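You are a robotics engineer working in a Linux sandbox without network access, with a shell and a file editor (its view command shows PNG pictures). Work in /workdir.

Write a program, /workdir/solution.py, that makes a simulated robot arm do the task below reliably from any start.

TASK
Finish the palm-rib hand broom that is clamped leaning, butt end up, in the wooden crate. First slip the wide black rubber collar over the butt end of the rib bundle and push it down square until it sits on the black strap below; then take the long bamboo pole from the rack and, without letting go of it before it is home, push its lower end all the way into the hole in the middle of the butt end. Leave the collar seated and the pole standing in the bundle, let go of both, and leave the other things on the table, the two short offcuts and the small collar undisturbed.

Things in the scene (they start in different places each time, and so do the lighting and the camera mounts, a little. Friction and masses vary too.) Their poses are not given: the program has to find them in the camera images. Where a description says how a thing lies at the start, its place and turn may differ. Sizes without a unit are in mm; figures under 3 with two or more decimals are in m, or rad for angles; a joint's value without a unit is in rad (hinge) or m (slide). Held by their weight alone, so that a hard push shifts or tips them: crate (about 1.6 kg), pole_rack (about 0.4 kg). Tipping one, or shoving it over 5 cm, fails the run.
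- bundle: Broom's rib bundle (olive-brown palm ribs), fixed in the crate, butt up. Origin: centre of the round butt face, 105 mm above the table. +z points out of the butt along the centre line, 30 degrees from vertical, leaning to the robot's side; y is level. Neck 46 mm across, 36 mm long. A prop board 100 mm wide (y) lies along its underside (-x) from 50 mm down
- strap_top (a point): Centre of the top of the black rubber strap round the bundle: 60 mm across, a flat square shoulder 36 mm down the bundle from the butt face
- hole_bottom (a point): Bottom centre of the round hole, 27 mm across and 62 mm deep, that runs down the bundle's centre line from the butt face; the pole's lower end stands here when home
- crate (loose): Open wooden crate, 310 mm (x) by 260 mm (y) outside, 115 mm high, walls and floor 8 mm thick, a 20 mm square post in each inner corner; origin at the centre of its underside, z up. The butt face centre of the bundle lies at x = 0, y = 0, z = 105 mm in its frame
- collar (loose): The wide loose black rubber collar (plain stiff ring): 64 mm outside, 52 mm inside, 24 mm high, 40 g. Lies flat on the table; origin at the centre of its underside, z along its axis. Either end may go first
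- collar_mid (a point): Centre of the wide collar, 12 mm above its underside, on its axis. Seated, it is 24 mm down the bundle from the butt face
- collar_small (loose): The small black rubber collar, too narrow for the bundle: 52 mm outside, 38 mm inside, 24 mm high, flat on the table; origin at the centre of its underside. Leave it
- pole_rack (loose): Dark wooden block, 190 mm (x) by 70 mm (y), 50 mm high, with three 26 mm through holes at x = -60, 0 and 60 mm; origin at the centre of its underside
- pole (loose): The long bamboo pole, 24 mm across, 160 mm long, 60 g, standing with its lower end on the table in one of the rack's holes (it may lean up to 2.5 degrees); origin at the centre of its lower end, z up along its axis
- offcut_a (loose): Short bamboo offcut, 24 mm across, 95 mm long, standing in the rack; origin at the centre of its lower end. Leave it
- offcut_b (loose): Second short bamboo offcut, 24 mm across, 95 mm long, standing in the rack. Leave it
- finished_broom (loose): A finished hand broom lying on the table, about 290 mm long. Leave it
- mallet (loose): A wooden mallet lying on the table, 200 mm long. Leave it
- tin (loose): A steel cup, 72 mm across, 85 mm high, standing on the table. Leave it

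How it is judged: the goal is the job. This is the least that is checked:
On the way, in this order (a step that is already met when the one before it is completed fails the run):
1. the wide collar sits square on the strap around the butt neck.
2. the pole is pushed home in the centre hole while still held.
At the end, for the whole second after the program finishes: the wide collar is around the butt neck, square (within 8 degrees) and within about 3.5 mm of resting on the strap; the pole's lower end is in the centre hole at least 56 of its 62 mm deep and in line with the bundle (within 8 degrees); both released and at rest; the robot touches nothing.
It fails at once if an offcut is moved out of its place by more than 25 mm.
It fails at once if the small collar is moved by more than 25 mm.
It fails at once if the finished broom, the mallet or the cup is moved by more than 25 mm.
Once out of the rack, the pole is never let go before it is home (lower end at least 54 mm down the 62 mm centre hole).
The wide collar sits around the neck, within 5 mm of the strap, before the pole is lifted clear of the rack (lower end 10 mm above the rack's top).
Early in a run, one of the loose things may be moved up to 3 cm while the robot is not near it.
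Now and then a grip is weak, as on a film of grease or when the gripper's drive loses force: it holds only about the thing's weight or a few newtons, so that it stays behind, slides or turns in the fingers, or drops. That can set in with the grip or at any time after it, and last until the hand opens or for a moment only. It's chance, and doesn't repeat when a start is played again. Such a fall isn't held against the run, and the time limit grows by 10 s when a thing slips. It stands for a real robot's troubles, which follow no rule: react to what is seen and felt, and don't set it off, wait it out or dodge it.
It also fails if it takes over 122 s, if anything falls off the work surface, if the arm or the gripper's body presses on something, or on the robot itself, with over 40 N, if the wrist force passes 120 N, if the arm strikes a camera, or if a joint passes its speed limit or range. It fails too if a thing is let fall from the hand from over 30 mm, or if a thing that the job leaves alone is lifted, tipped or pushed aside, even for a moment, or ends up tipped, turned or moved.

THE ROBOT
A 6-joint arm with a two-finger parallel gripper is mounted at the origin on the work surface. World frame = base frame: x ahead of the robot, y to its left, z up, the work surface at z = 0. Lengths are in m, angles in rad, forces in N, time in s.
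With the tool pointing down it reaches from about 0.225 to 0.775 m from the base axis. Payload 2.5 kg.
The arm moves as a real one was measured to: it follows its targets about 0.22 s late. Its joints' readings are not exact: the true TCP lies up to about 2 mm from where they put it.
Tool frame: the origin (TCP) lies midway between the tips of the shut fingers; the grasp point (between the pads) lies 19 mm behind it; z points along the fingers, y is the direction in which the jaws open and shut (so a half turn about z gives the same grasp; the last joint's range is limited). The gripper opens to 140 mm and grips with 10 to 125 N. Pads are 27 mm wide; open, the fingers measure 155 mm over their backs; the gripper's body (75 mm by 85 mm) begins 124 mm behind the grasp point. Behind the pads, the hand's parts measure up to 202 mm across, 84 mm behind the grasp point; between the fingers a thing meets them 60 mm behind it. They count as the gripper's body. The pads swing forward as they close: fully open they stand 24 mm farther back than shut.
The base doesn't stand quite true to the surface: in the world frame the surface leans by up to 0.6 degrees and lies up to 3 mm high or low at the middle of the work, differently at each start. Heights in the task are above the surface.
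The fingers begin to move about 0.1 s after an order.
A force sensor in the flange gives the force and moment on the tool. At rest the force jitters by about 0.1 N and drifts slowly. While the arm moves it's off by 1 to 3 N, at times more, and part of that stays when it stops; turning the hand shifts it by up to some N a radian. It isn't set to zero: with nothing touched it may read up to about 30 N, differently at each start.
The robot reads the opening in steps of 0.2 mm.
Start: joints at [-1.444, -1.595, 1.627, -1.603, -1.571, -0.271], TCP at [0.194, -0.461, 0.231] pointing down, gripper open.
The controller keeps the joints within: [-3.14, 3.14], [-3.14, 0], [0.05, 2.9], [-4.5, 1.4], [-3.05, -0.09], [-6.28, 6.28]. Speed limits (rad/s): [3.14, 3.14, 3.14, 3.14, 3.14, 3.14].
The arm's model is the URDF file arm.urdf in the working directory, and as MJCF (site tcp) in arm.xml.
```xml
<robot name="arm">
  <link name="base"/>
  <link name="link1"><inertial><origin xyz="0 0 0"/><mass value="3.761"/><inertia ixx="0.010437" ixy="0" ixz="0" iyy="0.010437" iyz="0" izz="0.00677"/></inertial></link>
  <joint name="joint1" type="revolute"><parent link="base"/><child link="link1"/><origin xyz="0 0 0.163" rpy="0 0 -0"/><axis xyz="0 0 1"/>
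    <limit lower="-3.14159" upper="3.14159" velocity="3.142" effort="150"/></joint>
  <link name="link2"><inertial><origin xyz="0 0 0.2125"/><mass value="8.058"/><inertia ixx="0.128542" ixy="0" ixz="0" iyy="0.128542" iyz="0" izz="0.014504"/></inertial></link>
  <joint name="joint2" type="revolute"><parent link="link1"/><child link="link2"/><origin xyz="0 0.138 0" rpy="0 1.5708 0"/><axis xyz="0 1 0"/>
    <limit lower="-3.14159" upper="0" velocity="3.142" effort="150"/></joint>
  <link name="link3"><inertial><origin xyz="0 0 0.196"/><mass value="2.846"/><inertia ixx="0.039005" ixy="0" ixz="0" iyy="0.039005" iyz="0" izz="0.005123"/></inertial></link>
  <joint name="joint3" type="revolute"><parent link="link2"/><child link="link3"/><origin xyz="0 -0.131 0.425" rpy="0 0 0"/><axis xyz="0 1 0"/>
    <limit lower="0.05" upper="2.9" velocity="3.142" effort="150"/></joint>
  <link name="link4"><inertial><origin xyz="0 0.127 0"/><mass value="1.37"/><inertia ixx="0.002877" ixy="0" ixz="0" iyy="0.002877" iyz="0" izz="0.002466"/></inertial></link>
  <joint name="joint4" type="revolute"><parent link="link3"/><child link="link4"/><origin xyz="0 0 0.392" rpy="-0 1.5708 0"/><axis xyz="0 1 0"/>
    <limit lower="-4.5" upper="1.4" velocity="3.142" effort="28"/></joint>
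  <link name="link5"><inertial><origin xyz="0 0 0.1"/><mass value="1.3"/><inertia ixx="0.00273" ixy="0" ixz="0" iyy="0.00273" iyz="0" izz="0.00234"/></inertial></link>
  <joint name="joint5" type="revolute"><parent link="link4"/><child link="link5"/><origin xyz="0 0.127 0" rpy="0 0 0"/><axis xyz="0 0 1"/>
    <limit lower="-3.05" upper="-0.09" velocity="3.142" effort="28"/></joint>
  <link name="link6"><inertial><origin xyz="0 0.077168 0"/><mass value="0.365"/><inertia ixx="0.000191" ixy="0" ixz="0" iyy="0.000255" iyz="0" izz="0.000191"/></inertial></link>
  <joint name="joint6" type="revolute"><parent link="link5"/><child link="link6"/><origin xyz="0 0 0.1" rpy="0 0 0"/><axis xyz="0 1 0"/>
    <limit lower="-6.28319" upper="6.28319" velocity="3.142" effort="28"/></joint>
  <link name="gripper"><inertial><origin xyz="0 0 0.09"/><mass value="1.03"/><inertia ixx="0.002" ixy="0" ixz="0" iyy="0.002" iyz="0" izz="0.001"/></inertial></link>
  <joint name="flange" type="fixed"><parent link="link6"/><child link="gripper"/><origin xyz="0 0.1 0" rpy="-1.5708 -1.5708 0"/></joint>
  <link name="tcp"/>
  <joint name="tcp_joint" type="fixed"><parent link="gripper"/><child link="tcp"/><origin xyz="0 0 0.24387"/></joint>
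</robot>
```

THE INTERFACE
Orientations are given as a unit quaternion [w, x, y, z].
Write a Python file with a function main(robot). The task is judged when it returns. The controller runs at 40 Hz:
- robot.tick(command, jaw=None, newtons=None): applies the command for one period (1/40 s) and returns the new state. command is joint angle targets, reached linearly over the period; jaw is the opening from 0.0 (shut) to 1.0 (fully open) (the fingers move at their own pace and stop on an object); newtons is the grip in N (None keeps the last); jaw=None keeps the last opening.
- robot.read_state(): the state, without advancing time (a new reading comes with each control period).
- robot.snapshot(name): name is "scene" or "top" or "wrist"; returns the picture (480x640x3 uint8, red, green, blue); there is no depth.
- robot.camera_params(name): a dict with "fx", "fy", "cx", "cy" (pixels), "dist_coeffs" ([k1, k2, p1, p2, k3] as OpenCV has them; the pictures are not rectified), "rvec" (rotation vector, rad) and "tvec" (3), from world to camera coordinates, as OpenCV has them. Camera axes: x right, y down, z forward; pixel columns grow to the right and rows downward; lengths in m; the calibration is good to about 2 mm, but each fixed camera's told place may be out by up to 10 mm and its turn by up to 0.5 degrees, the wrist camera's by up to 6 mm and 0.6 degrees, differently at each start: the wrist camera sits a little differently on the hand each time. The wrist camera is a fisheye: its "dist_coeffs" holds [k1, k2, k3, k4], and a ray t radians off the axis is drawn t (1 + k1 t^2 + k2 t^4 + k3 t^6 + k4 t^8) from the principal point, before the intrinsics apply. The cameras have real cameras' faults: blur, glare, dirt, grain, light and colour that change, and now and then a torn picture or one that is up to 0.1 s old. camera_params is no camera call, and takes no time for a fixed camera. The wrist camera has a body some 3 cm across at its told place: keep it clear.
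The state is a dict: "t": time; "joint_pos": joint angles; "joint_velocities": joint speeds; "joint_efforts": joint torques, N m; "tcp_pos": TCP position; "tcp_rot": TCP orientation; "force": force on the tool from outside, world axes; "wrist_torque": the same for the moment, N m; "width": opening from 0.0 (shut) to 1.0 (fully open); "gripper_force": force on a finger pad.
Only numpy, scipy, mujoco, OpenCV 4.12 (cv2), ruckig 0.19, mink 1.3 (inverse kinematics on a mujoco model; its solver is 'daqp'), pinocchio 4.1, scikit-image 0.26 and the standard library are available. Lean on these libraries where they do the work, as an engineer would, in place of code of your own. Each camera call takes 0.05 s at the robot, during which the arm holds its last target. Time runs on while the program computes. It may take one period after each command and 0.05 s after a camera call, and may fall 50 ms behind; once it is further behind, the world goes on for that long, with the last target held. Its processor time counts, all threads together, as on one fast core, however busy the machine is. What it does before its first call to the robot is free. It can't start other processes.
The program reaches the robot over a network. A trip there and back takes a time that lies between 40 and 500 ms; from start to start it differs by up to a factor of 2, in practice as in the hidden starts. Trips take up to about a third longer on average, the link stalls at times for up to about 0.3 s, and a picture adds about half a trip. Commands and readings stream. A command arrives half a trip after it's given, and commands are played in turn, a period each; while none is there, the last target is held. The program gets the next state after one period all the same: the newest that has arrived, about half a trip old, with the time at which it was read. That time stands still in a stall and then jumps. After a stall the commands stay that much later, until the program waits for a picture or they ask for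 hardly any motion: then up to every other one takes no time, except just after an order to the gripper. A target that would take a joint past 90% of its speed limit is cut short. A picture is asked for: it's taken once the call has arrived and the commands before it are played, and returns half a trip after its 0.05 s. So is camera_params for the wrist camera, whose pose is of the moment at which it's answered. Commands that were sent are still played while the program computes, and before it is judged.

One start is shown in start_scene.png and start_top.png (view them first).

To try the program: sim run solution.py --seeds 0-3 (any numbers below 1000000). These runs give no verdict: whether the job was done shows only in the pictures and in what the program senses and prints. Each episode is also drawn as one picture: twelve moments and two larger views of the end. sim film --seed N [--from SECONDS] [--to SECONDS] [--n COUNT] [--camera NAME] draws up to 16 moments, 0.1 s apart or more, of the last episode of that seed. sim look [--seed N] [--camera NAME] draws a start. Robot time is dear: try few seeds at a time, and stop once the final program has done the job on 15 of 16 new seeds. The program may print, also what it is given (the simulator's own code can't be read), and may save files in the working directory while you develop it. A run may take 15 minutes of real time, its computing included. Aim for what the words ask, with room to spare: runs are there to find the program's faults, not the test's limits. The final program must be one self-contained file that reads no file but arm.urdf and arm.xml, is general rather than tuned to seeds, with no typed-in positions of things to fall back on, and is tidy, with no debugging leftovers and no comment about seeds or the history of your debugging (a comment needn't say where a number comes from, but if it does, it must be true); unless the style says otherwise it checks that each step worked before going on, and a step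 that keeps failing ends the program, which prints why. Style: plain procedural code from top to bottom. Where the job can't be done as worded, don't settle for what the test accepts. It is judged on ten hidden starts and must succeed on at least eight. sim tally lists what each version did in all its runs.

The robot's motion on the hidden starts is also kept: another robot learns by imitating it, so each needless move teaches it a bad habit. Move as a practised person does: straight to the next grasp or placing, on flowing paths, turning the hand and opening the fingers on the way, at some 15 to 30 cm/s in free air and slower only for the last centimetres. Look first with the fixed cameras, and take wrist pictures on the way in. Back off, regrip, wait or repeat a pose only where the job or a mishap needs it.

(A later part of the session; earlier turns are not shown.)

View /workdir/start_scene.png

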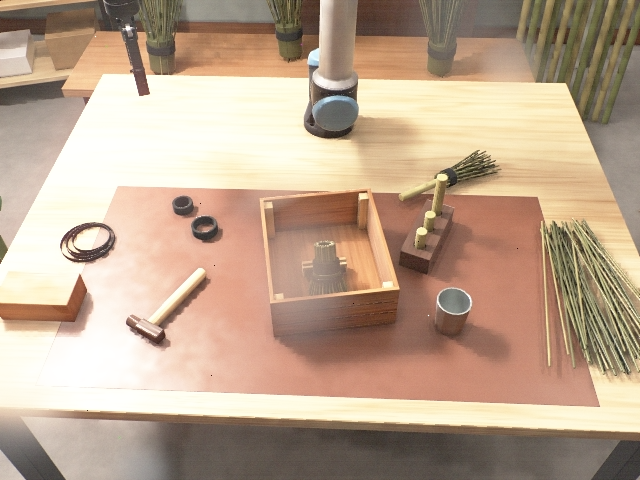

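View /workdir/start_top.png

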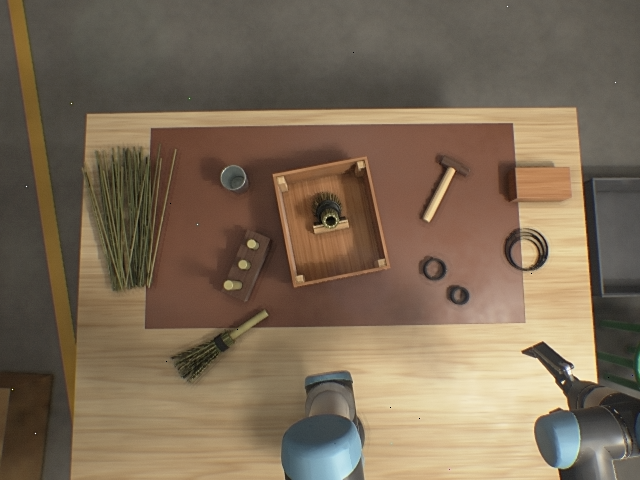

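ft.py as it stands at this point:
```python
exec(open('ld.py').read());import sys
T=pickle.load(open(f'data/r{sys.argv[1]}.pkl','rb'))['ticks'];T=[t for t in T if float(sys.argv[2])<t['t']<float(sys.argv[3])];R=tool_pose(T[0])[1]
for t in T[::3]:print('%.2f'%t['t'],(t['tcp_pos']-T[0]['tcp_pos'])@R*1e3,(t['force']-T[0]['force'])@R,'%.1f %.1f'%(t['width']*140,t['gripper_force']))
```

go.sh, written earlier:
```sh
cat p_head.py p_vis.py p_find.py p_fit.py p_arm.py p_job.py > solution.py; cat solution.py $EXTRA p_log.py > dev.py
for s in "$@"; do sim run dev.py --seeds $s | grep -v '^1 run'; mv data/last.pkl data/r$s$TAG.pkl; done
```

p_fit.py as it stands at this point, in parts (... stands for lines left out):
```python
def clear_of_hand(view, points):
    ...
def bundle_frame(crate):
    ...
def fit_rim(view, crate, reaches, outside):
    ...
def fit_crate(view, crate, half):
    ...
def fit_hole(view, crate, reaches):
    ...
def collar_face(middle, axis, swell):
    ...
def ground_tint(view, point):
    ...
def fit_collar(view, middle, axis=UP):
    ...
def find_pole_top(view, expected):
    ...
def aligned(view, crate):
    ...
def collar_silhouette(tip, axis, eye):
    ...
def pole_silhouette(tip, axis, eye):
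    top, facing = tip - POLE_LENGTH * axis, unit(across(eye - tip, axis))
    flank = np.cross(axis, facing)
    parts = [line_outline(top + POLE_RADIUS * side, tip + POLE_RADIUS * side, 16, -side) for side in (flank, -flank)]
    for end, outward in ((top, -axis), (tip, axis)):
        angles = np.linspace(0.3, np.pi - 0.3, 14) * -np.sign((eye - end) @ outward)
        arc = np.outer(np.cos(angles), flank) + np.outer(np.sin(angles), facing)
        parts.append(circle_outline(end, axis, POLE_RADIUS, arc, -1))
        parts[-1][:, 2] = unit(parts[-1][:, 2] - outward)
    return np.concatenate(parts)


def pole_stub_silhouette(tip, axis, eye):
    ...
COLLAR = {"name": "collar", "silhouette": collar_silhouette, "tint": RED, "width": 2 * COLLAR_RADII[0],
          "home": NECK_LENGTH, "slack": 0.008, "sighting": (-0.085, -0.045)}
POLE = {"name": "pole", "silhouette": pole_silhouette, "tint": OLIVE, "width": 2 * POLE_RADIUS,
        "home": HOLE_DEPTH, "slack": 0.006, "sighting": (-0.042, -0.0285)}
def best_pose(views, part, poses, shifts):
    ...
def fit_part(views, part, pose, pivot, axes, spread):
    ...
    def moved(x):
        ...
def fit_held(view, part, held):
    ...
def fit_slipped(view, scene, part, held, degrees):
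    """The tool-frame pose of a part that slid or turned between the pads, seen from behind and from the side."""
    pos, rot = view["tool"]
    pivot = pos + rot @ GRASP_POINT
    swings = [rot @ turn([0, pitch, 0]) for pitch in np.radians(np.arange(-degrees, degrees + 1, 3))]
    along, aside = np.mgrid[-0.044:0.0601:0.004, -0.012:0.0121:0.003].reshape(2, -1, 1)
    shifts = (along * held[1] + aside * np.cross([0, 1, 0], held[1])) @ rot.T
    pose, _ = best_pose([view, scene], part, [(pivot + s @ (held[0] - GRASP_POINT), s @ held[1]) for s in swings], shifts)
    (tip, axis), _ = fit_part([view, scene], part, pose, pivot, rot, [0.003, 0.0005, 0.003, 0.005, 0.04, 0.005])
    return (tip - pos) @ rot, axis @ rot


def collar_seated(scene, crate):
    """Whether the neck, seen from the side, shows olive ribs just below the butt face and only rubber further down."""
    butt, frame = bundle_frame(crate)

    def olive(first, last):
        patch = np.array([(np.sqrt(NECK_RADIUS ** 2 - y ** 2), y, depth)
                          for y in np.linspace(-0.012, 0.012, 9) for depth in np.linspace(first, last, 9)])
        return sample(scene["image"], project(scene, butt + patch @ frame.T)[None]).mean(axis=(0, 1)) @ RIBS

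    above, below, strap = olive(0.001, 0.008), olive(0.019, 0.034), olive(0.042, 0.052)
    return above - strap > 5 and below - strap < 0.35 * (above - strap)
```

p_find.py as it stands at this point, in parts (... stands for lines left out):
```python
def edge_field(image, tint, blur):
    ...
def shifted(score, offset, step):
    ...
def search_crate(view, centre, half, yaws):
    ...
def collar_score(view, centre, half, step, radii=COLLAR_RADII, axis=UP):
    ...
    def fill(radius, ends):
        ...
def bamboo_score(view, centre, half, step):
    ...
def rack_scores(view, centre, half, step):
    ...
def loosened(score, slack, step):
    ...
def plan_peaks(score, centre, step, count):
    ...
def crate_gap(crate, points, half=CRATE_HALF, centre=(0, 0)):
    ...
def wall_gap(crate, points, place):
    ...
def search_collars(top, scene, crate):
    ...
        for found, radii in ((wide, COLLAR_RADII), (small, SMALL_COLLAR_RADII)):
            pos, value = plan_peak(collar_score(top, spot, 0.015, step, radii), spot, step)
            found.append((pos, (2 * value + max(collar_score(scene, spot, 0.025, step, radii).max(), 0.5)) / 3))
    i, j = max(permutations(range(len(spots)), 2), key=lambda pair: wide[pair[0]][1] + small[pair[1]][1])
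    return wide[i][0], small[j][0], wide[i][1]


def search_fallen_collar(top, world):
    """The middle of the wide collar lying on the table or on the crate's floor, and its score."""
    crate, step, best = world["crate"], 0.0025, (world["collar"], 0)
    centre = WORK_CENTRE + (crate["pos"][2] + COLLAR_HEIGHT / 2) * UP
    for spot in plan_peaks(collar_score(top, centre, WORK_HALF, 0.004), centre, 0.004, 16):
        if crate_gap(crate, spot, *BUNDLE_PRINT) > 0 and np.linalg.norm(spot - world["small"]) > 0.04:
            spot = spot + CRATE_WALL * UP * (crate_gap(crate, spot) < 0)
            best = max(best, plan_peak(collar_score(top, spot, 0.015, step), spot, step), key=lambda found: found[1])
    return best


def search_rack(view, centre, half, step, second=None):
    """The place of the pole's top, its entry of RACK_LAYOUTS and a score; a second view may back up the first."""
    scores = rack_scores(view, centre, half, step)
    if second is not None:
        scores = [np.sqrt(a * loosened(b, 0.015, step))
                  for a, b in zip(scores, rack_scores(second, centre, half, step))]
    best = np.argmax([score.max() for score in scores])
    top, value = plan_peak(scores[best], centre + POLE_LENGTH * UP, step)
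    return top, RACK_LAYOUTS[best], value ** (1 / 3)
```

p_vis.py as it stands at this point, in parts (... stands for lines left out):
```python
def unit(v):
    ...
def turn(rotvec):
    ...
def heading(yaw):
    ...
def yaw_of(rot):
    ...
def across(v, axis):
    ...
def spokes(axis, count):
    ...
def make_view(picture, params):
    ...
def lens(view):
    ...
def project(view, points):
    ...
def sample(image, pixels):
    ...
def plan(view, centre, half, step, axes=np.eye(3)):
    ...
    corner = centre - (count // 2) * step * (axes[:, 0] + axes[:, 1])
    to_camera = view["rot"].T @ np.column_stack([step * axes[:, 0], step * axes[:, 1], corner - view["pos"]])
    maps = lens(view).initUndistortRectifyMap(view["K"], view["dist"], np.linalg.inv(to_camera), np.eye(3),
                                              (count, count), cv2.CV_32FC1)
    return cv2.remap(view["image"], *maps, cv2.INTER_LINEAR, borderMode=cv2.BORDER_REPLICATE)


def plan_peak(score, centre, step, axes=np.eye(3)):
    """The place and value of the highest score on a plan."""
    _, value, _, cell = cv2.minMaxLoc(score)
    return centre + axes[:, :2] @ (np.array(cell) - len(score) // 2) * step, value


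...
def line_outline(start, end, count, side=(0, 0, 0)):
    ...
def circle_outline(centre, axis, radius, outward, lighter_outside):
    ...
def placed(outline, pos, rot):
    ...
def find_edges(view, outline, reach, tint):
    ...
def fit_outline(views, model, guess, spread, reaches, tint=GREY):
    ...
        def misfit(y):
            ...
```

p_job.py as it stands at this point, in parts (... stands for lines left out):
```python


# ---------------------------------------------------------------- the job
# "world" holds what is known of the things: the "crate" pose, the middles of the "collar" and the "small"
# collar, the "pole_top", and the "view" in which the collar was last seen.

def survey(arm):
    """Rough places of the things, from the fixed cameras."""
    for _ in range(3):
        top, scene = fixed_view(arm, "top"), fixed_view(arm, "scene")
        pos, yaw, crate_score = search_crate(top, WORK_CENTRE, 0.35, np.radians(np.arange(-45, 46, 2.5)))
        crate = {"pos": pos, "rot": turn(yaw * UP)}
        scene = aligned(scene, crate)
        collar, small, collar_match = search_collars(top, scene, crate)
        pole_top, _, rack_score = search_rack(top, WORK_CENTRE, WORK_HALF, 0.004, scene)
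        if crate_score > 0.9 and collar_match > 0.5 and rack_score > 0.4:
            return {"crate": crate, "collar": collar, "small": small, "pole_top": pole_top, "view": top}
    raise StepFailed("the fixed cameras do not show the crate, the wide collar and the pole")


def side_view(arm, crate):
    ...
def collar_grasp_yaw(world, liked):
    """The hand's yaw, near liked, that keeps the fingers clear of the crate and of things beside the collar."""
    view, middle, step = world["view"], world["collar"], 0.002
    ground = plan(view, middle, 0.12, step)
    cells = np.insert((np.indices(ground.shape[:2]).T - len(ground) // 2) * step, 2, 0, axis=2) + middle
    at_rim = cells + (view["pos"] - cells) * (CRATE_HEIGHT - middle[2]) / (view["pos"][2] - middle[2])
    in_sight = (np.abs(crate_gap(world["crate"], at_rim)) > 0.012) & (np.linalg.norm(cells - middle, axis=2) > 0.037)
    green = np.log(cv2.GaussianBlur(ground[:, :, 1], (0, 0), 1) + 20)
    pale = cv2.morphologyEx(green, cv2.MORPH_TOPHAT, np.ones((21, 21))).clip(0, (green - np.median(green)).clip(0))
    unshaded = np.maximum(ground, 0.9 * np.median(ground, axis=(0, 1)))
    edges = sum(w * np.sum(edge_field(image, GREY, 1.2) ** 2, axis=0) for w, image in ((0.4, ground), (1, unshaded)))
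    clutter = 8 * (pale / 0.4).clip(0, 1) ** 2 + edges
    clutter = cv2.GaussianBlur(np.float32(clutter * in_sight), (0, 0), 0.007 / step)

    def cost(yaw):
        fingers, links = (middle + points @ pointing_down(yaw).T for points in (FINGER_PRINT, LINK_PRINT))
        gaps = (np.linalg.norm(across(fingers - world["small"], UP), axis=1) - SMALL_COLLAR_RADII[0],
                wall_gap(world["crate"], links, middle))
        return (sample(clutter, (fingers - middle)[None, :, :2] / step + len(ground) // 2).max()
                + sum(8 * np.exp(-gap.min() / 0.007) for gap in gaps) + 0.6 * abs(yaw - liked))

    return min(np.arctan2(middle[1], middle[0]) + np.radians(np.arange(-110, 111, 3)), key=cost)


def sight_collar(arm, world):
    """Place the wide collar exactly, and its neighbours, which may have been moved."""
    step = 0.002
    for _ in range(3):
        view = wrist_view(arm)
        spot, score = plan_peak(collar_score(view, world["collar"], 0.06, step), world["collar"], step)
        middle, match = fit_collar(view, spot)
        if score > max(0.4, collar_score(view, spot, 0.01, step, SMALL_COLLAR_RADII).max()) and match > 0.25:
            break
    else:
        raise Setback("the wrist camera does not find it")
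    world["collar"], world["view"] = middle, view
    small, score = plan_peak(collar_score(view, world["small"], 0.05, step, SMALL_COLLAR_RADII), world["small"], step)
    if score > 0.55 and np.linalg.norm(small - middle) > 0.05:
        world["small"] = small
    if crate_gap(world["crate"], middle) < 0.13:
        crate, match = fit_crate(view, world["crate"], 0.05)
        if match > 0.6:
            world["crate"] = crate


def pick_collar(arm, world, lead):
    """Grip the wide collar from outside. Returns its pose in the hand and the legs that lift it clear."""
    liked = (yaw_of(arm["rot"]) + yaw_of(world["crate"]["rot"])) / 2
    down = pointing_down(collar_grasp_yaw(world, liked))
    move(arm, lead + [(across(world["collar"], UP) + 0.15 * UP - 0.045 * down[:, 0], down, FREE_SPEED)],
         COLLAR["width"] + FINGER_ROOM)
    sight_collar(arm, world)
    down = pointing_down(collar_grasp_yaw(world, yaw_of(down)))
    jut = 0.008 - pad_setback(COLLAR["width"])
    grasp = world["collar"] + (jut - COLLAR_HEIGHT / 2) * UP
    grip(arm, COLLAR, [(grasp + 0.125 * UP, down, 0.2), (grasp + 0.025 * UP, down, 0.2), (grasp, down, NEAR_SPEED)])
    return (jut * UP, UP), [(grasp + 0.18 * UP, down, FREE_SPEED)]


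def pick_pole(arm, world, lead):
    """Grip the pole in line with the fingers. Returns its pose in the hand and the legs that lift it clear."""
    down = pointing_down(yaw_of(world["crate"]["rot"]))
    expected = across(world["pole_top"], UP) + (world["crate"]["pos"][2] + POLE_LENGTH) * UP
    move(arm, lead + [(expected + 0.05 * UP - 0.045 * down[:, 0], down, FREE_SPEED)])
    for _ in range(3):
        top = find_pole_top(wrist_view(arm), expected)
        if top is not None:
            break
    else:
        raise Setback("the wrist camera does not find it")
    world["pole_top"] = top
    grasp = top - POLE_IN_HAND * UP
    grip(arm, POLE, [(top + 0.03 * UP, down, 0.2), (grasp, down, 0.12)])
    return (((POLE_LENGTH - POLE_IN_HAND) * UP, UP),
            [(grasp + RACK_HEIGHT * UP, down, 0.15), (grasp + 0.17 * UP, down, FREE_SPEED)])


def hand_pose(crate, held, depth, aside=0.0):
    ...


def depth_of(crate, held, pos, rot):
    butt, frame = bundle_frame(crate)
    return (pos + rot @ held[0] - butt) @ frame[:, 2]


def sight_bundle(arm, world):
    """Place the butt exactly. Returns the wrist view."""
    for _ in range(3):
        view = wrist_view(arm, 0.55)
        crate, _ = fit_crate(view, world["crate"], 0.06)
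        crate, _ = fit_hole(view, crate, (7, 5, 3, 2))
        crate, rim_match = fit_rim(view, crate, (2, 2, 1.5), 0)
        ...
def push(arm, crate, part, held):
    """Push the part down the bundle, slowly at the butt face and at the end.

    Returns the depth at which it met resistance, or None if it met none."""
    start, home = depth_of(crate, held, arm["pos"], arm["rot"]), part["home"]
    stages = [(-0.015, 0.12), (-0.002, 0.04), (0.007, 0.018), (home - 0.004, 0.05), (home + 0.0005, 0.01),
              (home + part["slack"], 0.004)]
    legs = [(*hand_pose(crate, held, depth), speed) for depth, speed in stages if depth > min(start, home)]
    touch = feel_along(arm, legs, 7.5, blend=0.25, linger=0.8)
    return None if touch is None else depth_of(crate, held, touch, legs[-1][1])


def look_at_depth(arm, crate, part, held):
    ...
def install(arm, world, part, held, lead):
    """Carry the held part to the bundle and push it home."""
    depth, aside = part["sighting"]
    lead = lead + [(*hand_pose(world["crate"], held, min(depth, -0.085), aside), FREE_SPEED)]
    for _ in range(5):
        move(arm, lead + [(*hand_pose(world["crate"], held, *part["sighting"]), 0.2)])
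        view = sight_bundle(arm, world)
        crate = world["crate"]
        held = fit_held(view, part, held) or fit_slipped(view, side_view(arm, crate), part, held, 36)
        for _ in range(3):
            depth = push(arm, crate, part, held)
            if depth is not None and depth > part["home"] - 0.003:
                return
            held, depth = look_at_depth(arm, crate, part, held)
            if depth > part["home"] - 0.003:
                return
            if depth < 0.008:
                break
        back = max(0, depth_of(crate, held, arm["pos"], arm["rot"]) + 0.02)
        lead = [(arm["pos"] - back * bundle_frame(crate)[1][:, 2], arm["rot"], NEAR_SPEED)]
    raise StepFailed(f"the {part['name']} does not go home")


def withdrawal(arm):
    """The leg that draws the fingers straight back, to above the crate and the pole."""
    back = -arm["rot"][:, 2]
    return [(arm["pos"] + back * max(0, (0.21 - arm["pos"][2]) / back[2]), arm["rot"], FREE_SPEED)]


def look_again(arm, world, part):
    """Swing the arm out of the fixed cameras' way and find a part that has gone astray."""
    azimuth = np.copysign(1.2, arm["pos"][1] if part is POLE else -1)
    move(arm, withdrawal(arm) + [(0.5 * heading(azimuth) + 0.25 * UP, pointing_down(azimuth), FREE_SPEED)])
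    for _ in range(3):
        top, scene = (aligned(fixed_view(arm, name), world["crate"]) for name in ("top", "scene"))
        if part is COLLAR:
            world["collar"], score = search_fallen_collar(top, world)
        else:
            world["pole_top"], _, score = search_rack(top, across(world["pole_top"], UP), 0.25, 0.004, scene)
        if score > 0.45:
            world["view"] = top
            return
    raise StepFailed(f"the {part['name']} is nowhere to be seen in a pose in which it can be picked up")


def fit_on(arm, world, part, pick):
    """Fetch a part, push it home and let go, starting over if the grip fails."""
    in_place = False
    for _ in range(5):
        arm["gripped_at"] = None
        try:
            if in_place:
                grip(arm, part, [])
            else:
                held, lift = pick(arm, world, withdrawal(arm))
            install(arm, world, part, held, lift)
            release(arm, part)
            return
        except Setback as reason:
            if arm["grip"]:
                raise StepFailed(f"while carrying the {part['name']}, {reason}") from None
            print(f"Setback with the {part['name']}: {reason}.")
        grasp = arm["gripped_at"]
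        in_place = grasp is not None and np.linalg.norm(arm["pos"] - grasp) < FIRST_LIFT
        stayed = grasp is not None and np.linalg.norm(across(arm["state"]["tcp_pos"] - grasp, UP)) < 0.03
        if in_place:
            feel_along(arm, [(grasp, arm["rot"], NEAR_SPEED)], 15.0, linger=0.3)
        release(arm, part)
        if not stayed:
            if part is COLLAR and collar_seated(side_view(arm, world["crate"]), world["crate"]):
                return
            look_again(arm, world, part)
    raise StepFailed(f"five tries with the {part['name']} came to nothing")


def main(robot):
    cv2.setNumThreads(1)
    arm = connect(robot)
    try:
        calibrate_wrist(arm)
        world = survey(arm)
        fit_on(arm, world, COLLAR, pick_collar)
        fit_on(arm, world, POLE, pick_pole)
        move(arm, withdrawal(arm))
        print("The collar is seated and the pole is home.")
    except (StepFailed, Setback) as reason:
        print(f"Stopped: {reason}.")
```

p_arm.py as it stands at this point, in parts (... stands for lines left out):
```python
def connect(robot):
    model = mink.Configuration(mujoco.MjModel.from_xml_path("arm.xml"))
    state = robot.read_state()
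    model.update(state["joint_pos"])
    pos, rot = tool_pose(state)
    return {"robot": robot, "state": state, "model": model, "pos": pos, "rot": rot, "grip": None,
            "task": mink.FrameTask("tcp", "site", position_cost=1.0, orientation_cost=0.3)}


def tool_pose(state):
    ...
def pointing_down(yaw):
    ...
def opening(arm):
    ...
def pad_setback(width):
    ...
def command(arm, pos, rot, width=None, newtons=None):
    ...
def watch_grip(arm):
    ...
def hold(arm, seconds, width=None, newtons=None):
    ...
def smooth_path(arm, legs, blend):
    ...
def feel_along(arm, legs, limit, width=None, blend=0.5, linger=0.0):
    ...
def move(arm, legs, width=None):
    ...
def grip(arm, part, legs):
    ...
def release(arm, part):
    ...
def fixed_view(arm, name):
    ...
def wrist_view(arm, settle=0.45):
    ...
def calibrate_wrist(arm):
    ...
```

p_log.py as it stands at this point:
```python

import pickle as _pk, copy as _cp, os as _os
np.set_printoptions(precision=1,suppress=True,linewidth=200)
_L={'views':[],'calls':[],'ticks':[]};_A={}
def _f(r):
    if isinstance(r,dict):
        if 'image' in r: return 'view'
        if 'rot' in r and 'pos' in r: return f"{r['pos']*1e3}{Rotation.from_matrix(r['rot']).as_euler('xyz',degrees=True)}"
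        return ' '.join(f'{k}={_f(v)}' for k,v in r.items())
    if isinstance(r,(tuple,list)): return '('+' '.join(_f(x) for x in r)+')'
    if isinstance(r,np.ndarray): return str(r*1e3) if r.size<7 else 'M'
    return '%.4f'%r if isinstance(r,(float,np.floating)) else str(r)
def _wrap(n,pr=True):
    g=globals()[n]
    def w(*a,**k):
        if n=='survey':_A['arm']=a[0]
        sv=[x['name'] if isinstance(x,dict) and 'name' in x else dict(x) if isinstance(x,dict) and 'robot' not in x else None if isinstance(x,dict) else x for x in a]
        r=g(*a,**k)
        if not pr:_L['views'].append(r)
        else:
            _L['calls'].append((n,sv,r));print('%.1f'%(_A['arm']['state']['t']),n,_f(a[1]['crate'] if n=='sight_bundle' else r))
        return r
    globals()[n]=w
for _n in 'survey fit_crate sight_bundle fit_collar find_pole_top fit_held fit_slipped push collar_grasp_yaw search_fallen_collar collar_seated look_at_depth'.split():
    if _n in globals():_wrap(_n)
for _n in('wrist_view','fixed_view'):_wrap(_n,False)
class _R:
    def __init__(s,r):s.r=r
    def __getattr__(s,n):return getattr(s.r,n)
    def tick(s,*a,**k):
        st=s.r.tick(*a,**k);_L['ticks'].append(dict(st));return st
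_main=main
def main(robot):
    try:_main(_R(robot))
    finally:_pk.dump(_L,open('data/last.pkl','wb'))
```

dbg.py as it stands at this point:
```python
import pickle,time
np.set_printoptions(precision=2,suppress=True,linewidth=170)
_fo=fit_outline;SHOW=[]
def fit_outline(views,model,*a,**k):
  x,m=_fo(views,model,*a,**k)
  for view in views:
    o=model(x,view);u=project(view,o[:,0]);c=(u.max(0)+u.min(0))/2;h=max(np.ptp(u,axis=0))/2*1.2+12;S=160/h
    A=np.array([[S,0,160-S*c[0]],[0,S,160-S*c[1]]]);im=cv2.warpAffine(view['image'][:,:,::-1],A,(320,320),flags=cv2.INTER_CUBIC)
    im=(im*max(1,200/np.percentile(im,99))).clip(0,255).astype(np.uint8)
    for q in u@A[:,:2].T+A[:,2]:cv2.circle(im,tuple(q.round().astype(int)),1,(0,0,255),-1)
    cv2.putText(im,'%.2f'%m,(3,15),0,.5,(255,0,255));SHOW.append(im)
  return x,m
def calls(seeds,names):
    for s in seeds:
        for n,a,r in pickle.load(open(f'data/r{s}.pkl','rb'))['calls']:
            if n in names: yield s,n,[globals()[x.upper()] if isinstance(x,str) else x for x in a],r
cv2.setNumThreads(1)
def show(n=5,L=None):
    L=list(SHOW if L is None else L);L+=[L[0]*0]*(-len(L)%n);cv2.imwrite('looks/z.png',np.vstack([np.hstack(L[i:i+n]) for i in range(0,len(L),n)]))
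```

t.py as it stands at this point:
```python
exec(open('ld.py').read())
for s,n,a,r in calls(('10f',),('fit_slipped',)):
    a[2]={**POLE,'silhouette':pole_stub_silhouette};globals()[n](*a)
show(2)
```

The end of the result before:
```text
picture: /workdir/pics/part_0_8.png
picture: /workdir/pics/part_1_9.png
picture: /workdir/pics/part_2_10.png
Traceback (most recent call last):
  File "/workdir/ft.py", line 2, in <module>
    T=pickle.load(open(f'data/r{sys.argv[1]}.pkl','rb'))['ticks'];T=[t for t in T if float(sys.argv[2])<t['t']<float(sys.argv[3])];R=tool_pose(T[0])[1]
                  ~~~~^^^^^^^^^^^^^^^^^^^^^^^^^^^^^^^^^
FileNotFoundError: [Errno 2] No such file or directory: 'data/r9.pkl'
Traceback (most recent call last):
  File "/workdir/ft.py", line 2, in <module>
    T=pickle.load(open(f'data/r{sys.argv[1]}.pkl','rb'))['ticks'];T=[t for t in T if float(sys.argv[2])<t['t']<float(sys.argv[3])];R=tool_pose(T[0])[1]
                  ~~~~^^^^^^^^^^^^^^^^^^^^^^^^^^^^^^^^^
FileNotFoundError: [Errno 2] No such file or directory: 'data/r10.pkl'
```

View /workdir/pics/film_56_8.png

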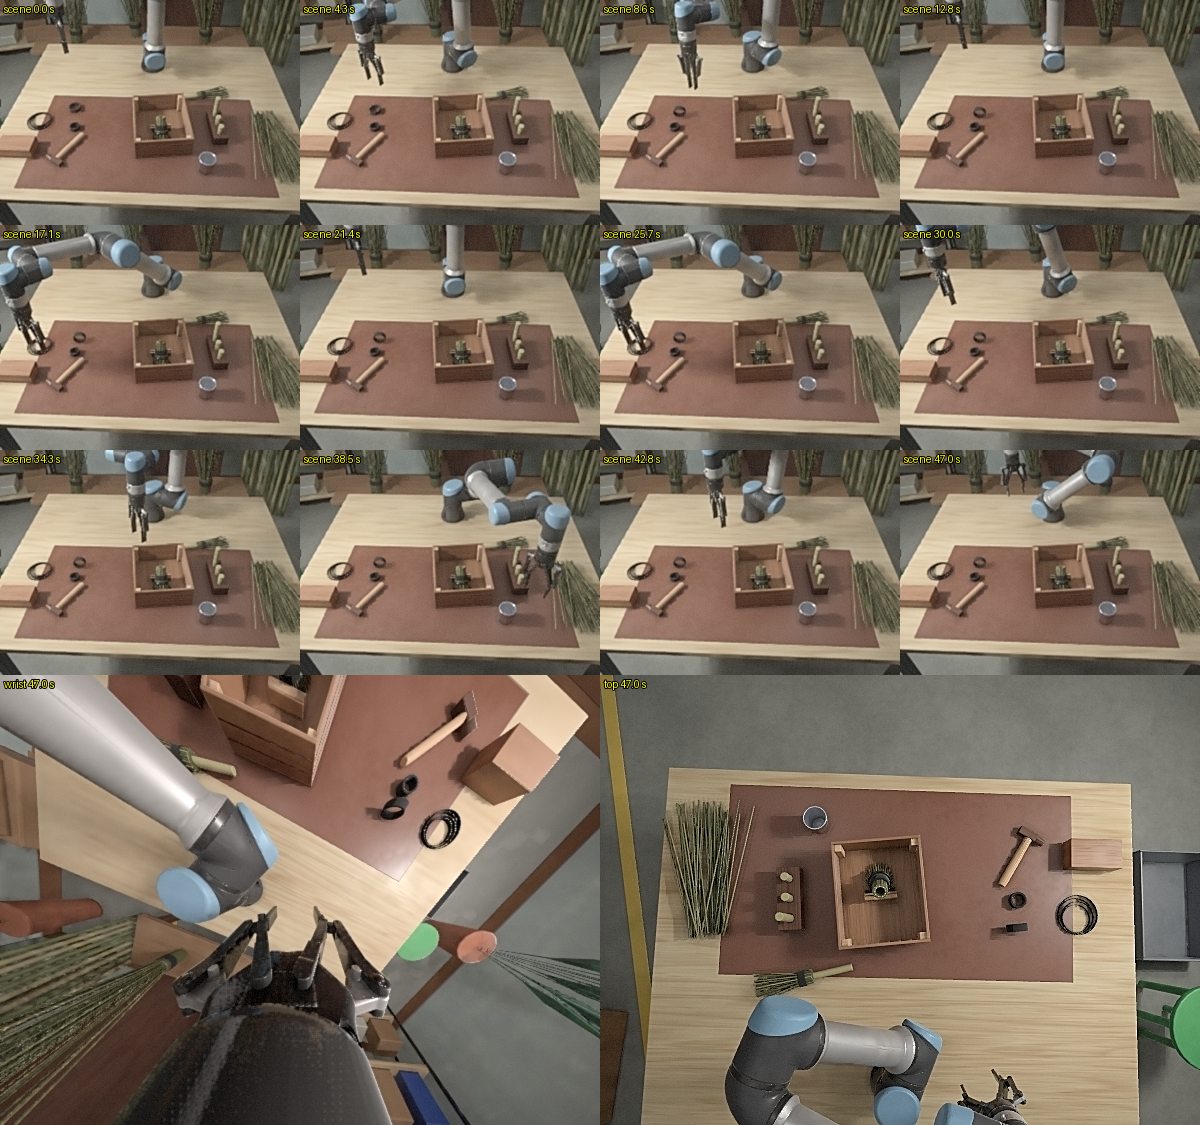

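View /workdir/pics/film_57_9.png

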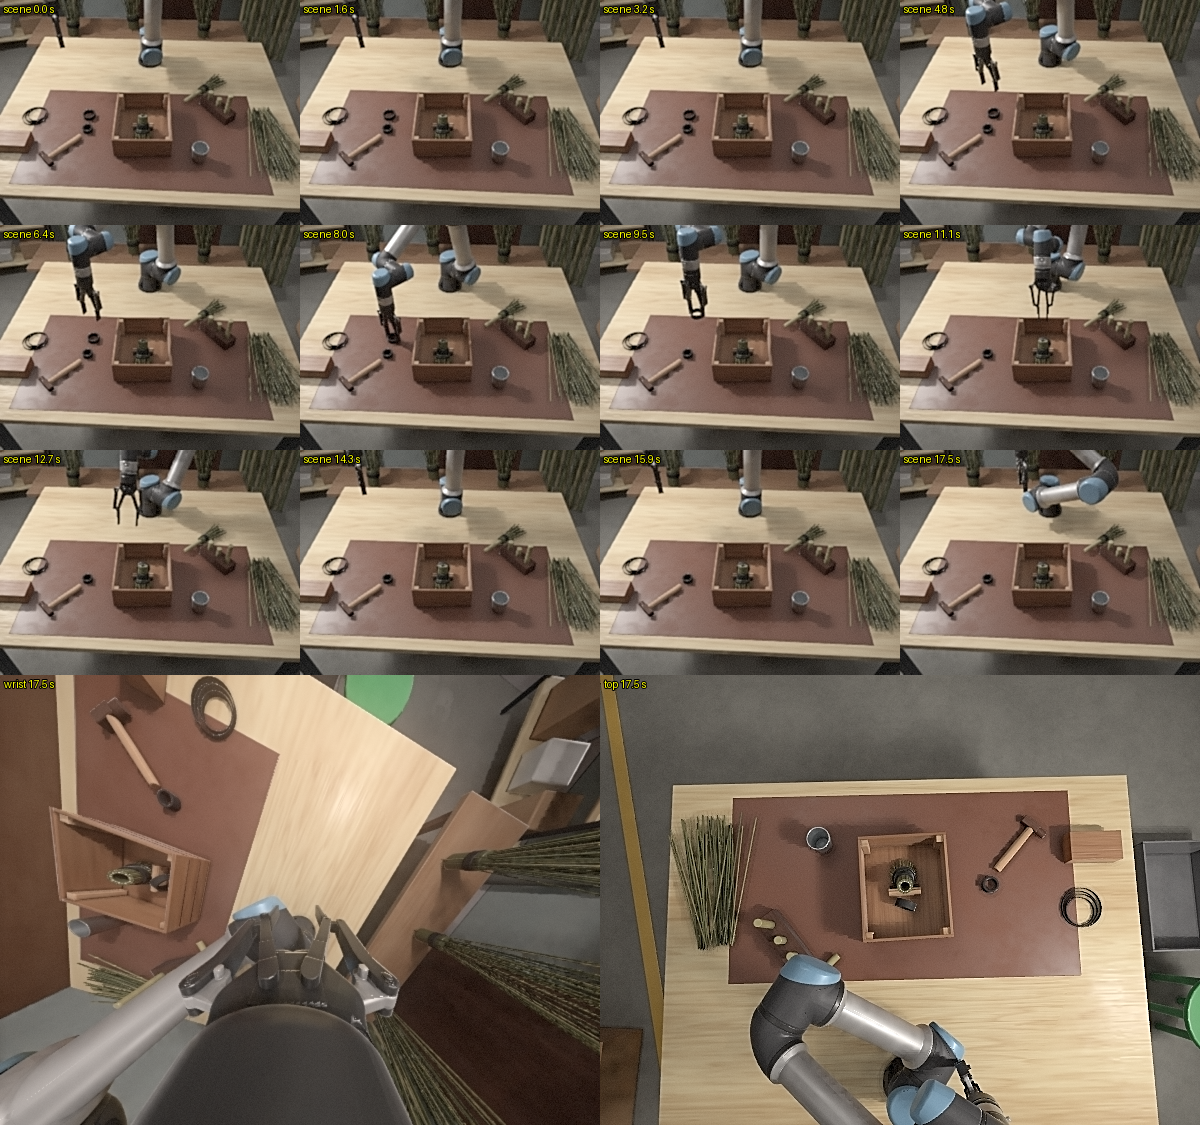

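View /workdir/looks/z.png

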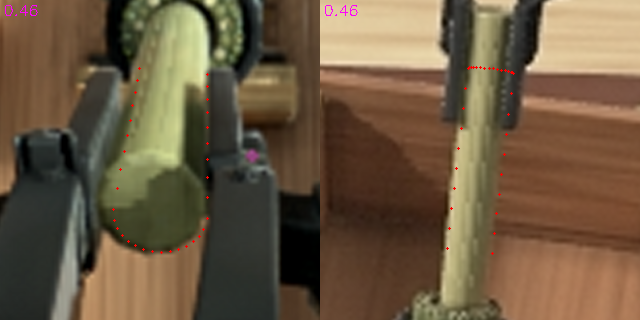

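```bash
cd /workdir; python ft.py 9f 16.5 18 | tail -5; python - <<'E'
s=open('p_fit.py').read()
a=s.index('    along, aside = np.mgrid');b=s.index('def collar_seated')
s=s[:a]+'''    poses = [(pivot + swing @ (held[0] - GRASP_POINT), swing @ held[1]) for swing in swings]
    guesses = [(pos + rot @ held[0], rot @ held[1])]
    for slides in np.array_split(np.arange(-0.044, 0.061, 0.004), 7):
        shifts = np.array([rot @ (slide * held[1] + aside * np.cross([0, 1, 0], held[1]))
                           for slide in slides for aside in np.linspace(-0.012, 0.012, 9)])
        guesses.append(best_pose([view, scene], part, poses, shifts)[0])
    fits = [fit_part([view, scene], part, guess, pivot, rot, [0.003, 0.0005, 0.003, 0.005, 0.04, 0.005])
            for guess in guesses]
    (tip, axis), _ = max(fits, key=lambda fit: fit[1] + 0.03 * (fit is fits[0]))
    return (tip - pos) @ rot, axis @ rot


'''+s[b:]
s=s.replace('''        parts[-1][:, 2] = unit(parts[-1][:, 2] - outward)
''','''        parts[-1][:, 2] = unit(parts[-1][:, 2] - outward)
''')
open('p_fit.py','w').write(s)

s=open('p_find.py').read()
a=s.index('def search_fallen_collar');b=s.index('def search_rack')
s=s[:a]+'''def search_tumbled_collar(view, crate, spot, half):
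    """The middle, axis and score of the wide collar near spot, be it flat, leaning or on its edge."""
    floor, step, found = crate["pos"][2] + CRATE_WALL * (crate_gap(crate, spot) < 0), 0.0025, []
    for tilt, yaws in ((0, [0]), (30, range(0, 360, 30)), (60, range(0, 360, 15)), (90, range(0, 180, 10))):
        sine, cosine = np.sin(np.radians(tilt)), np.cos(np.radians(tilt))
        centre = across(spot, UP) + (floor + COLLAR_RADII[0] * sine + COLLAR_HEIGHT / 2 * cosine) * UP
        for yaw in np.radians(yaws):
            axis = cosine * UP + sine * heading(yaw)
            middle, score = plan_peak(collar_score(view, centre, half, step, axis=axis), centre, step)
            found.append((middle, axis, score + 0.06 * (tilt == 0)))
    return max(found, key=lambda pose: pose[2])


def search_fallen_collar(top, world):
    """Like search_tumbled_collar, anywhere within reach where the top view has darkened since the start."""
    before, now = (np.log(image[:, :, 0] + 20) for image in (world["first_top"], top["image"]))
    darker = cv2.GaussianBlur(before - now, (0, 0), 6) - cv2.GaussianBlur(before - now, (0, 0), 20)
    crate, centre, step = world["crate"], WORK_CENTRE + 0.025 * UP, 0.004
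    spots = plan_peaks(plan({**top, "image": darker}, centre, WORK_HALF, step), centre, step, 5)
    best = world["collar"], UP, 0.0
    for rank, spot in [(3, world["collar"]), *enumerate(spots)]:
        if 0.26 < np.linalg.norm(spot[:2]) < 0.76:
            middle, axis, score = search_tumbled_collar(top, crate, spot, 0.025)
            if crate_gap(crate, middle, *BUNDLE_PRINT) > 0 and np.linalg.norm((middle - world["small"])[:2]) > 0.035:
                best = max(best, (middle, axis, score - 0.04 * rank), key=lambda pose: pose[2])
    return best


def free_spot(top, world):
    """A bare patch of table near the collar, at a comfortable reach."""
    step = 0.005
    busy = np.sum(edge_field(plan(top, WORK_CENTRE, WORK_HALF, step), GREY, 1.0) ** 2, axis=0)
    cells = plan_cells(busy, WORK_CENTRE, step)
    cost = 40 * cv2.blur(busy, (33, 33)) + np.linalg.norm(cells - world["collar"], axis=2)
    usable = (np.abs(np.linalg.norm(cells, axis=2) - 0.5) < 0.12) & (crate_gap(world["crate"], cells) > 0.1)
    return plan_peak(np.where(usable, -cost, -1e3), WORK_CENTRE, step)[0]


'''+s[b:]
open('p_find.py','w').write(s)
s=open('p_vis.py').read()
s=s.replace('def plan_peak(','''def plan_cells(image, centre, step):
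    """The place of each cell of a level plan."""
    return centre + np.insert((np.indices(image.shape[:2]).T - len(image) // 2) * step, 2, 0, axis=2)


def plan_peak(''')
open('p_vis.py','w').write(s)

s=open('p_job.py').read()
s=s.replace("np.insert((np.indices(ground.shape[:2]).T - len(ground) // 2) * step, 2, 0, axis=2) + middle","plan_cells(ground, middle, step)")
s=s.replace('''"pole_top": pole_top, "view": top}''','''"pole_top": pole_top,
                    "view": top, "first_top": top["image"]}''')
s=s.replace('''the "pole_top", and the "view" in which the collar was last seen.''','''the "pole_top", the "view" in which the collar was last seen, and the "first_top" picture.''')
s=s.replace('''            held, depth = look_at_depth(arm, crate, part, held)
            if depth > part["home"] - 0.003:
                return
''','''            if depth is None or depth > 0.008:
                held, depth = look_at_depth(arm, crate, part, held)
            if depth > part["home"] - 0.003:
                return
''').replace('''            if depth is not None and depth > part["home"] - 0.003:
                return
            if depth is None or depth > 0.008:''','''            if depth is None or 0.008 < depth < part["home"] - 0.003:''').replace("(0.007, 0.018)","(0.007, 0.015)")
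a=s.index('def look_again');b=s.index('def fit_on')
s=s[:a]+'''def lay_collar_flat(arm, world):
    """Take a leaning or upright collar by its level diameter and tip it onto a bare patch of table."""
    crate, azimuth = world["crate"], np.arctan2(world["collar"][1], world["collar"][0])
    down = pointing_down(azimuth)
    move(arm, [(across(world["collar"], UP) + 0.15 * UP - 0.045 * down[:, 0], down, FREE_SPEED)])
    middle, axis, score = search_tumbled_collar(wrist_view(arm), crate, world["collar"], 0.025)
    if score < 0.45:
        raise Setback("the wrist camera does not find it")
    world["collar"] = middle
    if axis[2] > 0.99:
        return
    down = pointing_down(azimuth + np.arctan(np.tan(np.arctan2(axis[1], axis[0]) - azimuth)))
    grasp = middle - 0.014 * UP
    grip(arm, COLLAR, [(across(grasp, UP) + 0.14 * UP, down, 0.2), (grasp, down, 0.12)])

    # Tipped to 45 degrees it falls flat when let go. The hand leans along its circle, away from the crate.
    spot = free_spot(world["view"], world)
    level = np.cross(axis, UP) @ down[:, 1]
    tip = np.copysign(max(0.0, np.arccos(axis[2]) - np.pi / 4), level)
    sides = [pointing_down(np.arctan2(spot[1], spot[0]) + side * np.pi / 2) for side in (-1, 1)]
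    upright = min(sides, key=lambda rot: np.sign(tip) * rot[:, 0] @ (spot - crate["pos"]))
    tipped = upright @ turn([0, tip, 0])
    move(arm, [(across(grasp, UP) + 0.2 * UP, down, FREE_SPEED),
               (across(grasp + spot, UP) / 2 + 0.2 * UP, pointing_down(azimuth), FREE_SPEED),
               (spot + 0.17 * UP, upright, FREE_SPEED), (spot + 0.05 * UP, tipped, 0.2)])
    feel_along(arm, [(spot + 0.032 * UP, tipped, 0.04), (spot - 0.004 * UP, tipped, 0.01)], 7.5)
    release(arm, COLLAR)
    hold(arm, 0.3)
    world["collar"] = spot + COLLAR_HEIGHT / 2 * UP


def recover_collar(arm, world):
    """Clear the top camera's view, find the collar that went astray and see that it lies flat."""
    move(arm, withdrawal(arm) + [(*arm["start"], FREE_SPEED)], FULL_OPENING)
    hold(arm, 0.3)
    for _ in range(3):
        top = aligned(fixed_view(arm, "top"), world["crate"])
        middle, axis, score = search_fallen_collar(top, world)
        if score > 0.5:
            world["collar"], world["view"] = middle, top
            if axis[2] < 0.99:
                lay_collar_flat(arm, world)
            return
    raise StepFailed("the collar is nowhere to be seen within reach")


def recover_pole(arm, world):
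    """Clear the fixed cameras' view and find the pole in the rack."""
    azimuth = np.copysign(1.3, arm["pos"][1])
    move(arm, withdrawal(arm) + [(0.5 * heading(azimuth) + 0.25 * UP, pointing_down(azimuth), FREE_SPEED)])
    for _ in range(3):
        top, scene = (aligned(fixed_view(arm, name), world["crate"]) for name in ("top", "scene"))
        pole_top, score = search_rack(top, across(world["pole_top"], UP), 0.25, 0.004, scene)
        if score > 0.5:
            world["pole_top"] = pole_top
            return
    raise StepFailed("the pole no longer stands in the rack, and a lying pole cannot be taken by its end")


'''+s[b:]
a=s.index('def fit_on');b=s.index('def main')
s=s[:a]+'''def fit_on(arm, world, part, pick, recover):
    """Fetch a part, push it home and let go, starting over if the grip fails."""
    in_place = astray = False
    for _ in range(5):
        grasp = None
        try:
            if astray:
                recover(arm, world)
            if in_place:
                grip(arm, part, [])
            else:
                held, lift = pick(arm, world)
            grasp = arm["pos"]
            install(arm, world, part, held, lift)
            release(arm, part)
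            return
        except Setback as reason:
            if arm["grip"]:
                raise StepFailed(f"while carrying the {part['name']}, {reason}") from None
            print(f"Setback with the {part['name']}: {reason}.")
        in_place = grasp is not None and np.linalg.norm(arm["pos"] - grasp) < FIRST_LIFT
        astray = grasp is None or np.linalg.norm(across(arm["state"]["tcp_pos"] - grasp, UP)) > 0.03
        if in_place:
            feel_along(arm, [(grasp, arm["rot"], NEAR_SPEED)], 15.0, linger=0.3)
        release(arm, part)
        if astray and part is COLLAR and collar_seated(side_view(arm, world["crate"]), world["crate"]):
            return
    raise StepFailed(f"five tries with the {part['name']} came to nothing")


'''+s[b:]
s=s.replace("COLLAR, pick_collar)","COLLAR, pick_collar, recover_collar)").replace("POLE, pick_pole)","POLE, pick_pole, recover_pole)")
s=s.replace("(arm, world, lead):\n    \"\"\"Grip","(arm, world):\n    \"\"\"Grip").replace("move(arm, lead + [(across(","move(arm, withdrawal(arm, 0.15) + [(across(").replace("move(arm, lead + [(expected","move(arm, withdrawal(arm) + [(expected")
a=s.index('def withdrawal');b=s.index('def lay_collar_flat');s=s[:a]+s[b:]
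s=s.replace("pole_top, _, rack_score","pole_top, rack_score")
open('p_job.py','w').write(s)
s=open('p_find.py').read()
s=s[:s.index('def search_rack')]+'''def search_rack(top, centre, half, step, scene):
    """The place of the pole's upper end, and its score."""
    score = np.max([a * loosened(b, 0.015, step) for a, b in
                    zip(rack_scores(top, centre, half, step), rack_scores(scene, centre, half, step))], axis=0)
    pole_top, value = plan_peak(score, centre + POLE_LENGTH * UP, step)
    return pole_top, value ** (1 / 6)
'''
s=s.replace("def search_rack(top, centre, half, step, scene):\n    \"\"\"The place of the pole's upper end, and its score.\"\"\"\n","def search_rack(top, scene, centre, half):\n    \"\"\"The place of the pole's upper end, and its score.\"\"\"\n    step = 0.004\n")
open('p_find.py','w').write(s)
s=open('p_job.py').read()
s=s.replace("search_rack(top, WORK_CENTRE, WORK_HALF, 0.004, scene)","search_rack(top, scene, WORK_CENTRE, WORK_HALF)").replace('search_rack(top, across(world["pole_top"], UP), 0.25, 0.004, scene)','search_rack(top, scene, across(world["pole_top"], UP), 0.25)')
open('p_job.py','w').write(s)
s=open('p_arm.py').read()
s=s.replace('"rot": rot, "grip": None,','"rot": rot, "start": (pos, rot), "grip": None,')
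s=s.replace('def grip(','''def withdrawal(arm, height=0.21):
    """The leg that draws the fingers straight back until they are at height."""
    back = -arm["rot"][:, 2]
    return [(arm["pos"] + back * max(0, (height - arm["pos"][2]) / back[2]), arm["rot"], FREE_SPEED)]


def grip(''')
open('p_arm.py','w').write(s)
s=open('p_log.py').read()
s=s.replace("    finally:_pk","""    finally:
      for v in _L['views']+[x for c in _L['calls'] for x in c[1] if isinstance(x,dict) and 'image' in x]:v['image']=v['image'].astype(np.uint8)
      _pk""").replace("search_fallen_collar","search_fallen_collar search_tumbled_collar free_spot")
open('p_log.py','w').write(s)
s=open('dbg.py').read()
s=s.replace("else x for x in a]","else dict(x,image=x['image'].astype(np.float32)) if isinstance(x,dict) and 'image' in x else x for x in a]")
open('dbg.py','w').write(s)
E
sed -i 's/        move(arm, withdrawal(arm))/        move(arm, withdrawal(arm, 0.23))/' p_job.py
sed -i 's/;globals()\[n\](\*a)/;print(np.array(globals()[n](*a))*1e3)/' t.py; python t.py
cat > f.sh <<'E'
echo "DROP,SLIDE,TILT,BLOCK=$2" > x_c.py; TAG=f EXTRA="x_c.py x_f.py" bash go.sh $1 | grep -v 'fit_crate\|survey'
E
bash f.sh 8 "(.064,.05),.025,0,0"; bash f.sh 9 "(.064,.24),0,.25,0"
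```

```text
16.58 [-17.42  -0.95   2.9 ] [-0.56 -0.73  1.21] 81.1 0.0
16.64 [-33.05  -1.83   5.55] [0.01 0.52 0.22] 81.1 0.0
16.75 [-62.56  -3.46  10.61] [-0.56  0.75  1.31] 81.1 0.0
16.80 [-76.3   -4.21  12.99] [-0.09  0.32  0.02] 81.1 0.0
16.89 [-101.6    -5.58   17.4 ] [0.58 0.38 0.04] 81.1 0.0
[[ -1.09   0.28 101.08]
 [ -9.18   0.52 999.96]]
seed 8: stopped at 48.41 s: the program stopped with an error, or used up its computing time (48.41 s, 3.36 s of it while the program computed)
  peaks (forces smoothed over 0.04 s; joint_speed as a share of its limit): {'wrist_N': 9.62, 'joint_speed': 0.3}
  printed:
    Traceback (most recent call last):
      File "/workdir/dev.py", line 1044, in main
        _pk.dump(_L,open('data/last.pkl','wb'))
        ~~~~~~~~^^^^^^^^^^^^^^^^^^^^^^^^^^^^^^^
    OSError: [Errno 27] File too large
    0.0 collar_grasp_yaw -0.5505
    4.4 fit_collar ([ 430.2 -396.3   10.5] 0.7326)
    4.4 collar_grasp_yaw -0.5699
    Setback with the collar: it slipped out of the fingers.
    8.7 collar_seated False
    11.7 search_tumbled_collar ([ 455.2 -373.8   33.7] [-224.1 -836.5  500. ] 0.4731)
    11.7 search_tumbled_collar ([ 470.5 -396.5   32. ] [1000.    0.    0.] 0.6721)
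    11.7 search_tumbled_collar ([ -20.5 -577.    33.7] [-750. -433.  500.] 0.7386)
    11.7 search_tumbled_collar ([ 378.5 -497.    32. ] [1000.    0.    0.] 0.5102)
    11.7 search_fallen_collar ([ -20.5 -577.    33.7] [-750. -433.  500.] 0.6986)
    15.2 search_tumbled_collar ([ -45.5 -587.    32. ] [-500.  866.    0.] 0.3896)
    Setback with the collar: the wrist camera does not find it.
    15.5 collar_seated False
    17.8 search_tumbled_collar ([ -45.5 -594.5   33.7] [-750. -433.  500.] 0.8215)
    17.8 search_tumbled_collar ([ 470.5 -396.5   32. ] [1000.    0.    0.] 0.6700)
    17.8 search_tumbled_collar ([ 339.  -452.    33.7] [  -0. -866.  500.] 0.5290)
    17.8 search_tumbled_collar ([376. 307.  32.] [-866.  500.    0.] 0.6155)
    17.8 search_fallen_collar ([ -45.5 -594.5   33.7] [-750. -433.  500.] 0.7015)
    21.4 search_tumbled_collar ([ -53. -592.   32.] [-342.   939.7    0. ] 0.4714)
    Setback with the collar: the fingers did not close on it.
    25.7 collar_seated False
    28.8 search_tumbled_collar ([ -55.5 -597.    33.7] [-750. -433.  500.] 0.8373)
    28.8 search_tumbled_collar ([ 470.5 -396.5   32. ] [1000.    0.    0.] 0.6717)
    28.8 search_tumbled_collar ([ 383. -501.   32.] [1000.    0.    0.] 0.5339)
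    28.8 search_tumbled_collar ([456.5 -36.5  40. ] [-173.6  984.8    0. ] 0.7097)
    28.8 search_fallen_collar ([ -55.5 -597.    33.7] [-750. -433.  500.] 0.7173)
    32.4 search_tumbled_collar ([ -53.  -594.5   32. ] [-342.   939.7    0. ] 0.4699)
    Setback with the collar: the fingers did not close on it.
    36.8 collar_seated False
    39.8 search_tumbled_collar ([ -55.5 -597.    33.7] [-750. -433.  500.] 0.8458)
    39.8 search_tumbled_collar ([ 472.  -396.5   32. ] [1000.    0.    0.] 0.6747)
    39.8 search_tumbled_collar ([ 335.  -424.    33.7] [-224.1 -836.5  500. ] 0.5599)
    39.8 search_tumbled_collar ([ 209.  -577.    33.7] [-612.4 -612.4  500. ] 0.6970)
    39.8 search_fallen_collar ([ -55.5 -597.    33.7] [-750. -433.  500.] 0.7258)
    43.4 search_tumbled_collar ([ -53. -597.   32.] [-342.   939.7    0. ] 0.4643)
    Setback with the collar: the fingers did not close on it.
    47.7 collar_seated False
    Stopped: five tries with the collar came to nothing.
seed 8 drawn, picture: /workdir/pics/film_59_8.png
seed 9: ran (80.66 s, 2.67 s of it while the program computed)
  peaks (forces smoothed over 0.04 s; joint_speed as a share of its limit): {'wrist_N': 68.11, 'joint_speed': 0.39}
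  printed:
    0.0 collar_grasp_yaw -0.5349
    5.5 fit_collar ([ 485.1 -267.7   10.4] 0.6598)
    5.5 collar_grasp_yaw -0.5392
    Setback with the collar: the grip went slack.
    Setback with the collar: a finger came down on something.
    9.6 collar_seated False
    13.0 search_tumbled_collar ([ 492.6 -262.7   12. ] [   0.    0. 1000.] 0.8353)
    13.0 search_tumbled_collar ([ 504. -233.   32.] [500. 866.   0.] 0.6919)
    13.0 search_tumbled_collar ([285.5 314.   32. ] [-866.  500.    0.] 0.6984)
    13.0 search_tumbled_collar ([ 599.5 -263.5   33.7] [836.5 224.1 500. ] 0.7990)
    13.0 search_fallen_collar ([ 492.6 -262.7   12. ] [   0.    0. 1000.] 0.7153)
    13.0 collar_grasp_yaw -0.5772
    17.2 fit_collar ([ 481.9 -267.1   10.2] 0.6836)
    17.2 collar_grasp_yaw -0.5934
    Setback with the collar: it slipped out of the fingers.
    20.7 collar_grasp_yaw -0.2269
    22.6 fit_collar ([ 481.4 -267.5    8.2] 0.6963)
    22.6 collar_grasp_yaw -0.2280
    Setback with the collar: it slipped out of the fingers.
    27.7 collar_seated False
    31.2 search_tumbled_collar ([ 493.9 -277.5   29.6] [939.7 342.    0. ] 0.1301)
    31.2 search_tumbled_collar ([529.5  31.   37.6] [-866.  500.    0.] 0.7819)
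    31.2 search_tumbled_collar ([ 584.5 -263.5   31.3] [836.5 224.1 500. ] 0.7758)
    31.2 search_tumbled_collar ([ 440.  -292.     9.6] [   0.    0. 1000.] 0.1215)
    31.2 search_tumbled_collar ([ 459.  -195.     9.6] [   0.    0. 1000.] 0.1357)
    31.2 search_tumbled_collar ([ 517.  -352.    29.6] [939.7 342.    0. ] 0.1369)
    31.2 search_fallen_collar ([529.5  31.   37.6] [-866.  500.    0.] 0.7819)
    36.5 search_tumbled_collar ([534.5  28.5  37.6] [-939.7  342.     0. ] 0.7741)
    39.2 free_spot [ 195. -370.    0.]
    46.9 collar_grasp_yaw -1.3301
    50.3 fit_collar ([ 164.7 -391.4   10.7] 0.6687)
    50.3 collar_grasp_yaw -1.3121
    56.9 sight_bundle [578.4  -4.6  -0.4][-0.2  0.1  2.7]
    56.9 fit_held ([-1.4  0.3  2.2] [-15.5   0.2 999.9])
    61.2 push 0.0388
    65.1 find_pole_top [478.8 407.2 159.6]
    72.0 sight_bundle [581.1  -5.4  -0.6][-0.2  0.1  2.6]
    72.0 fit_held None
    72.0 fit_slipped ([-32.3   1.3 103.3] [-252.1    5.6  967.7])
    77.8 push 0.0664
    The collar is seated and the pole is home.
seed 9 drawn, picture: /workdir/pics/film_60_9.png
```

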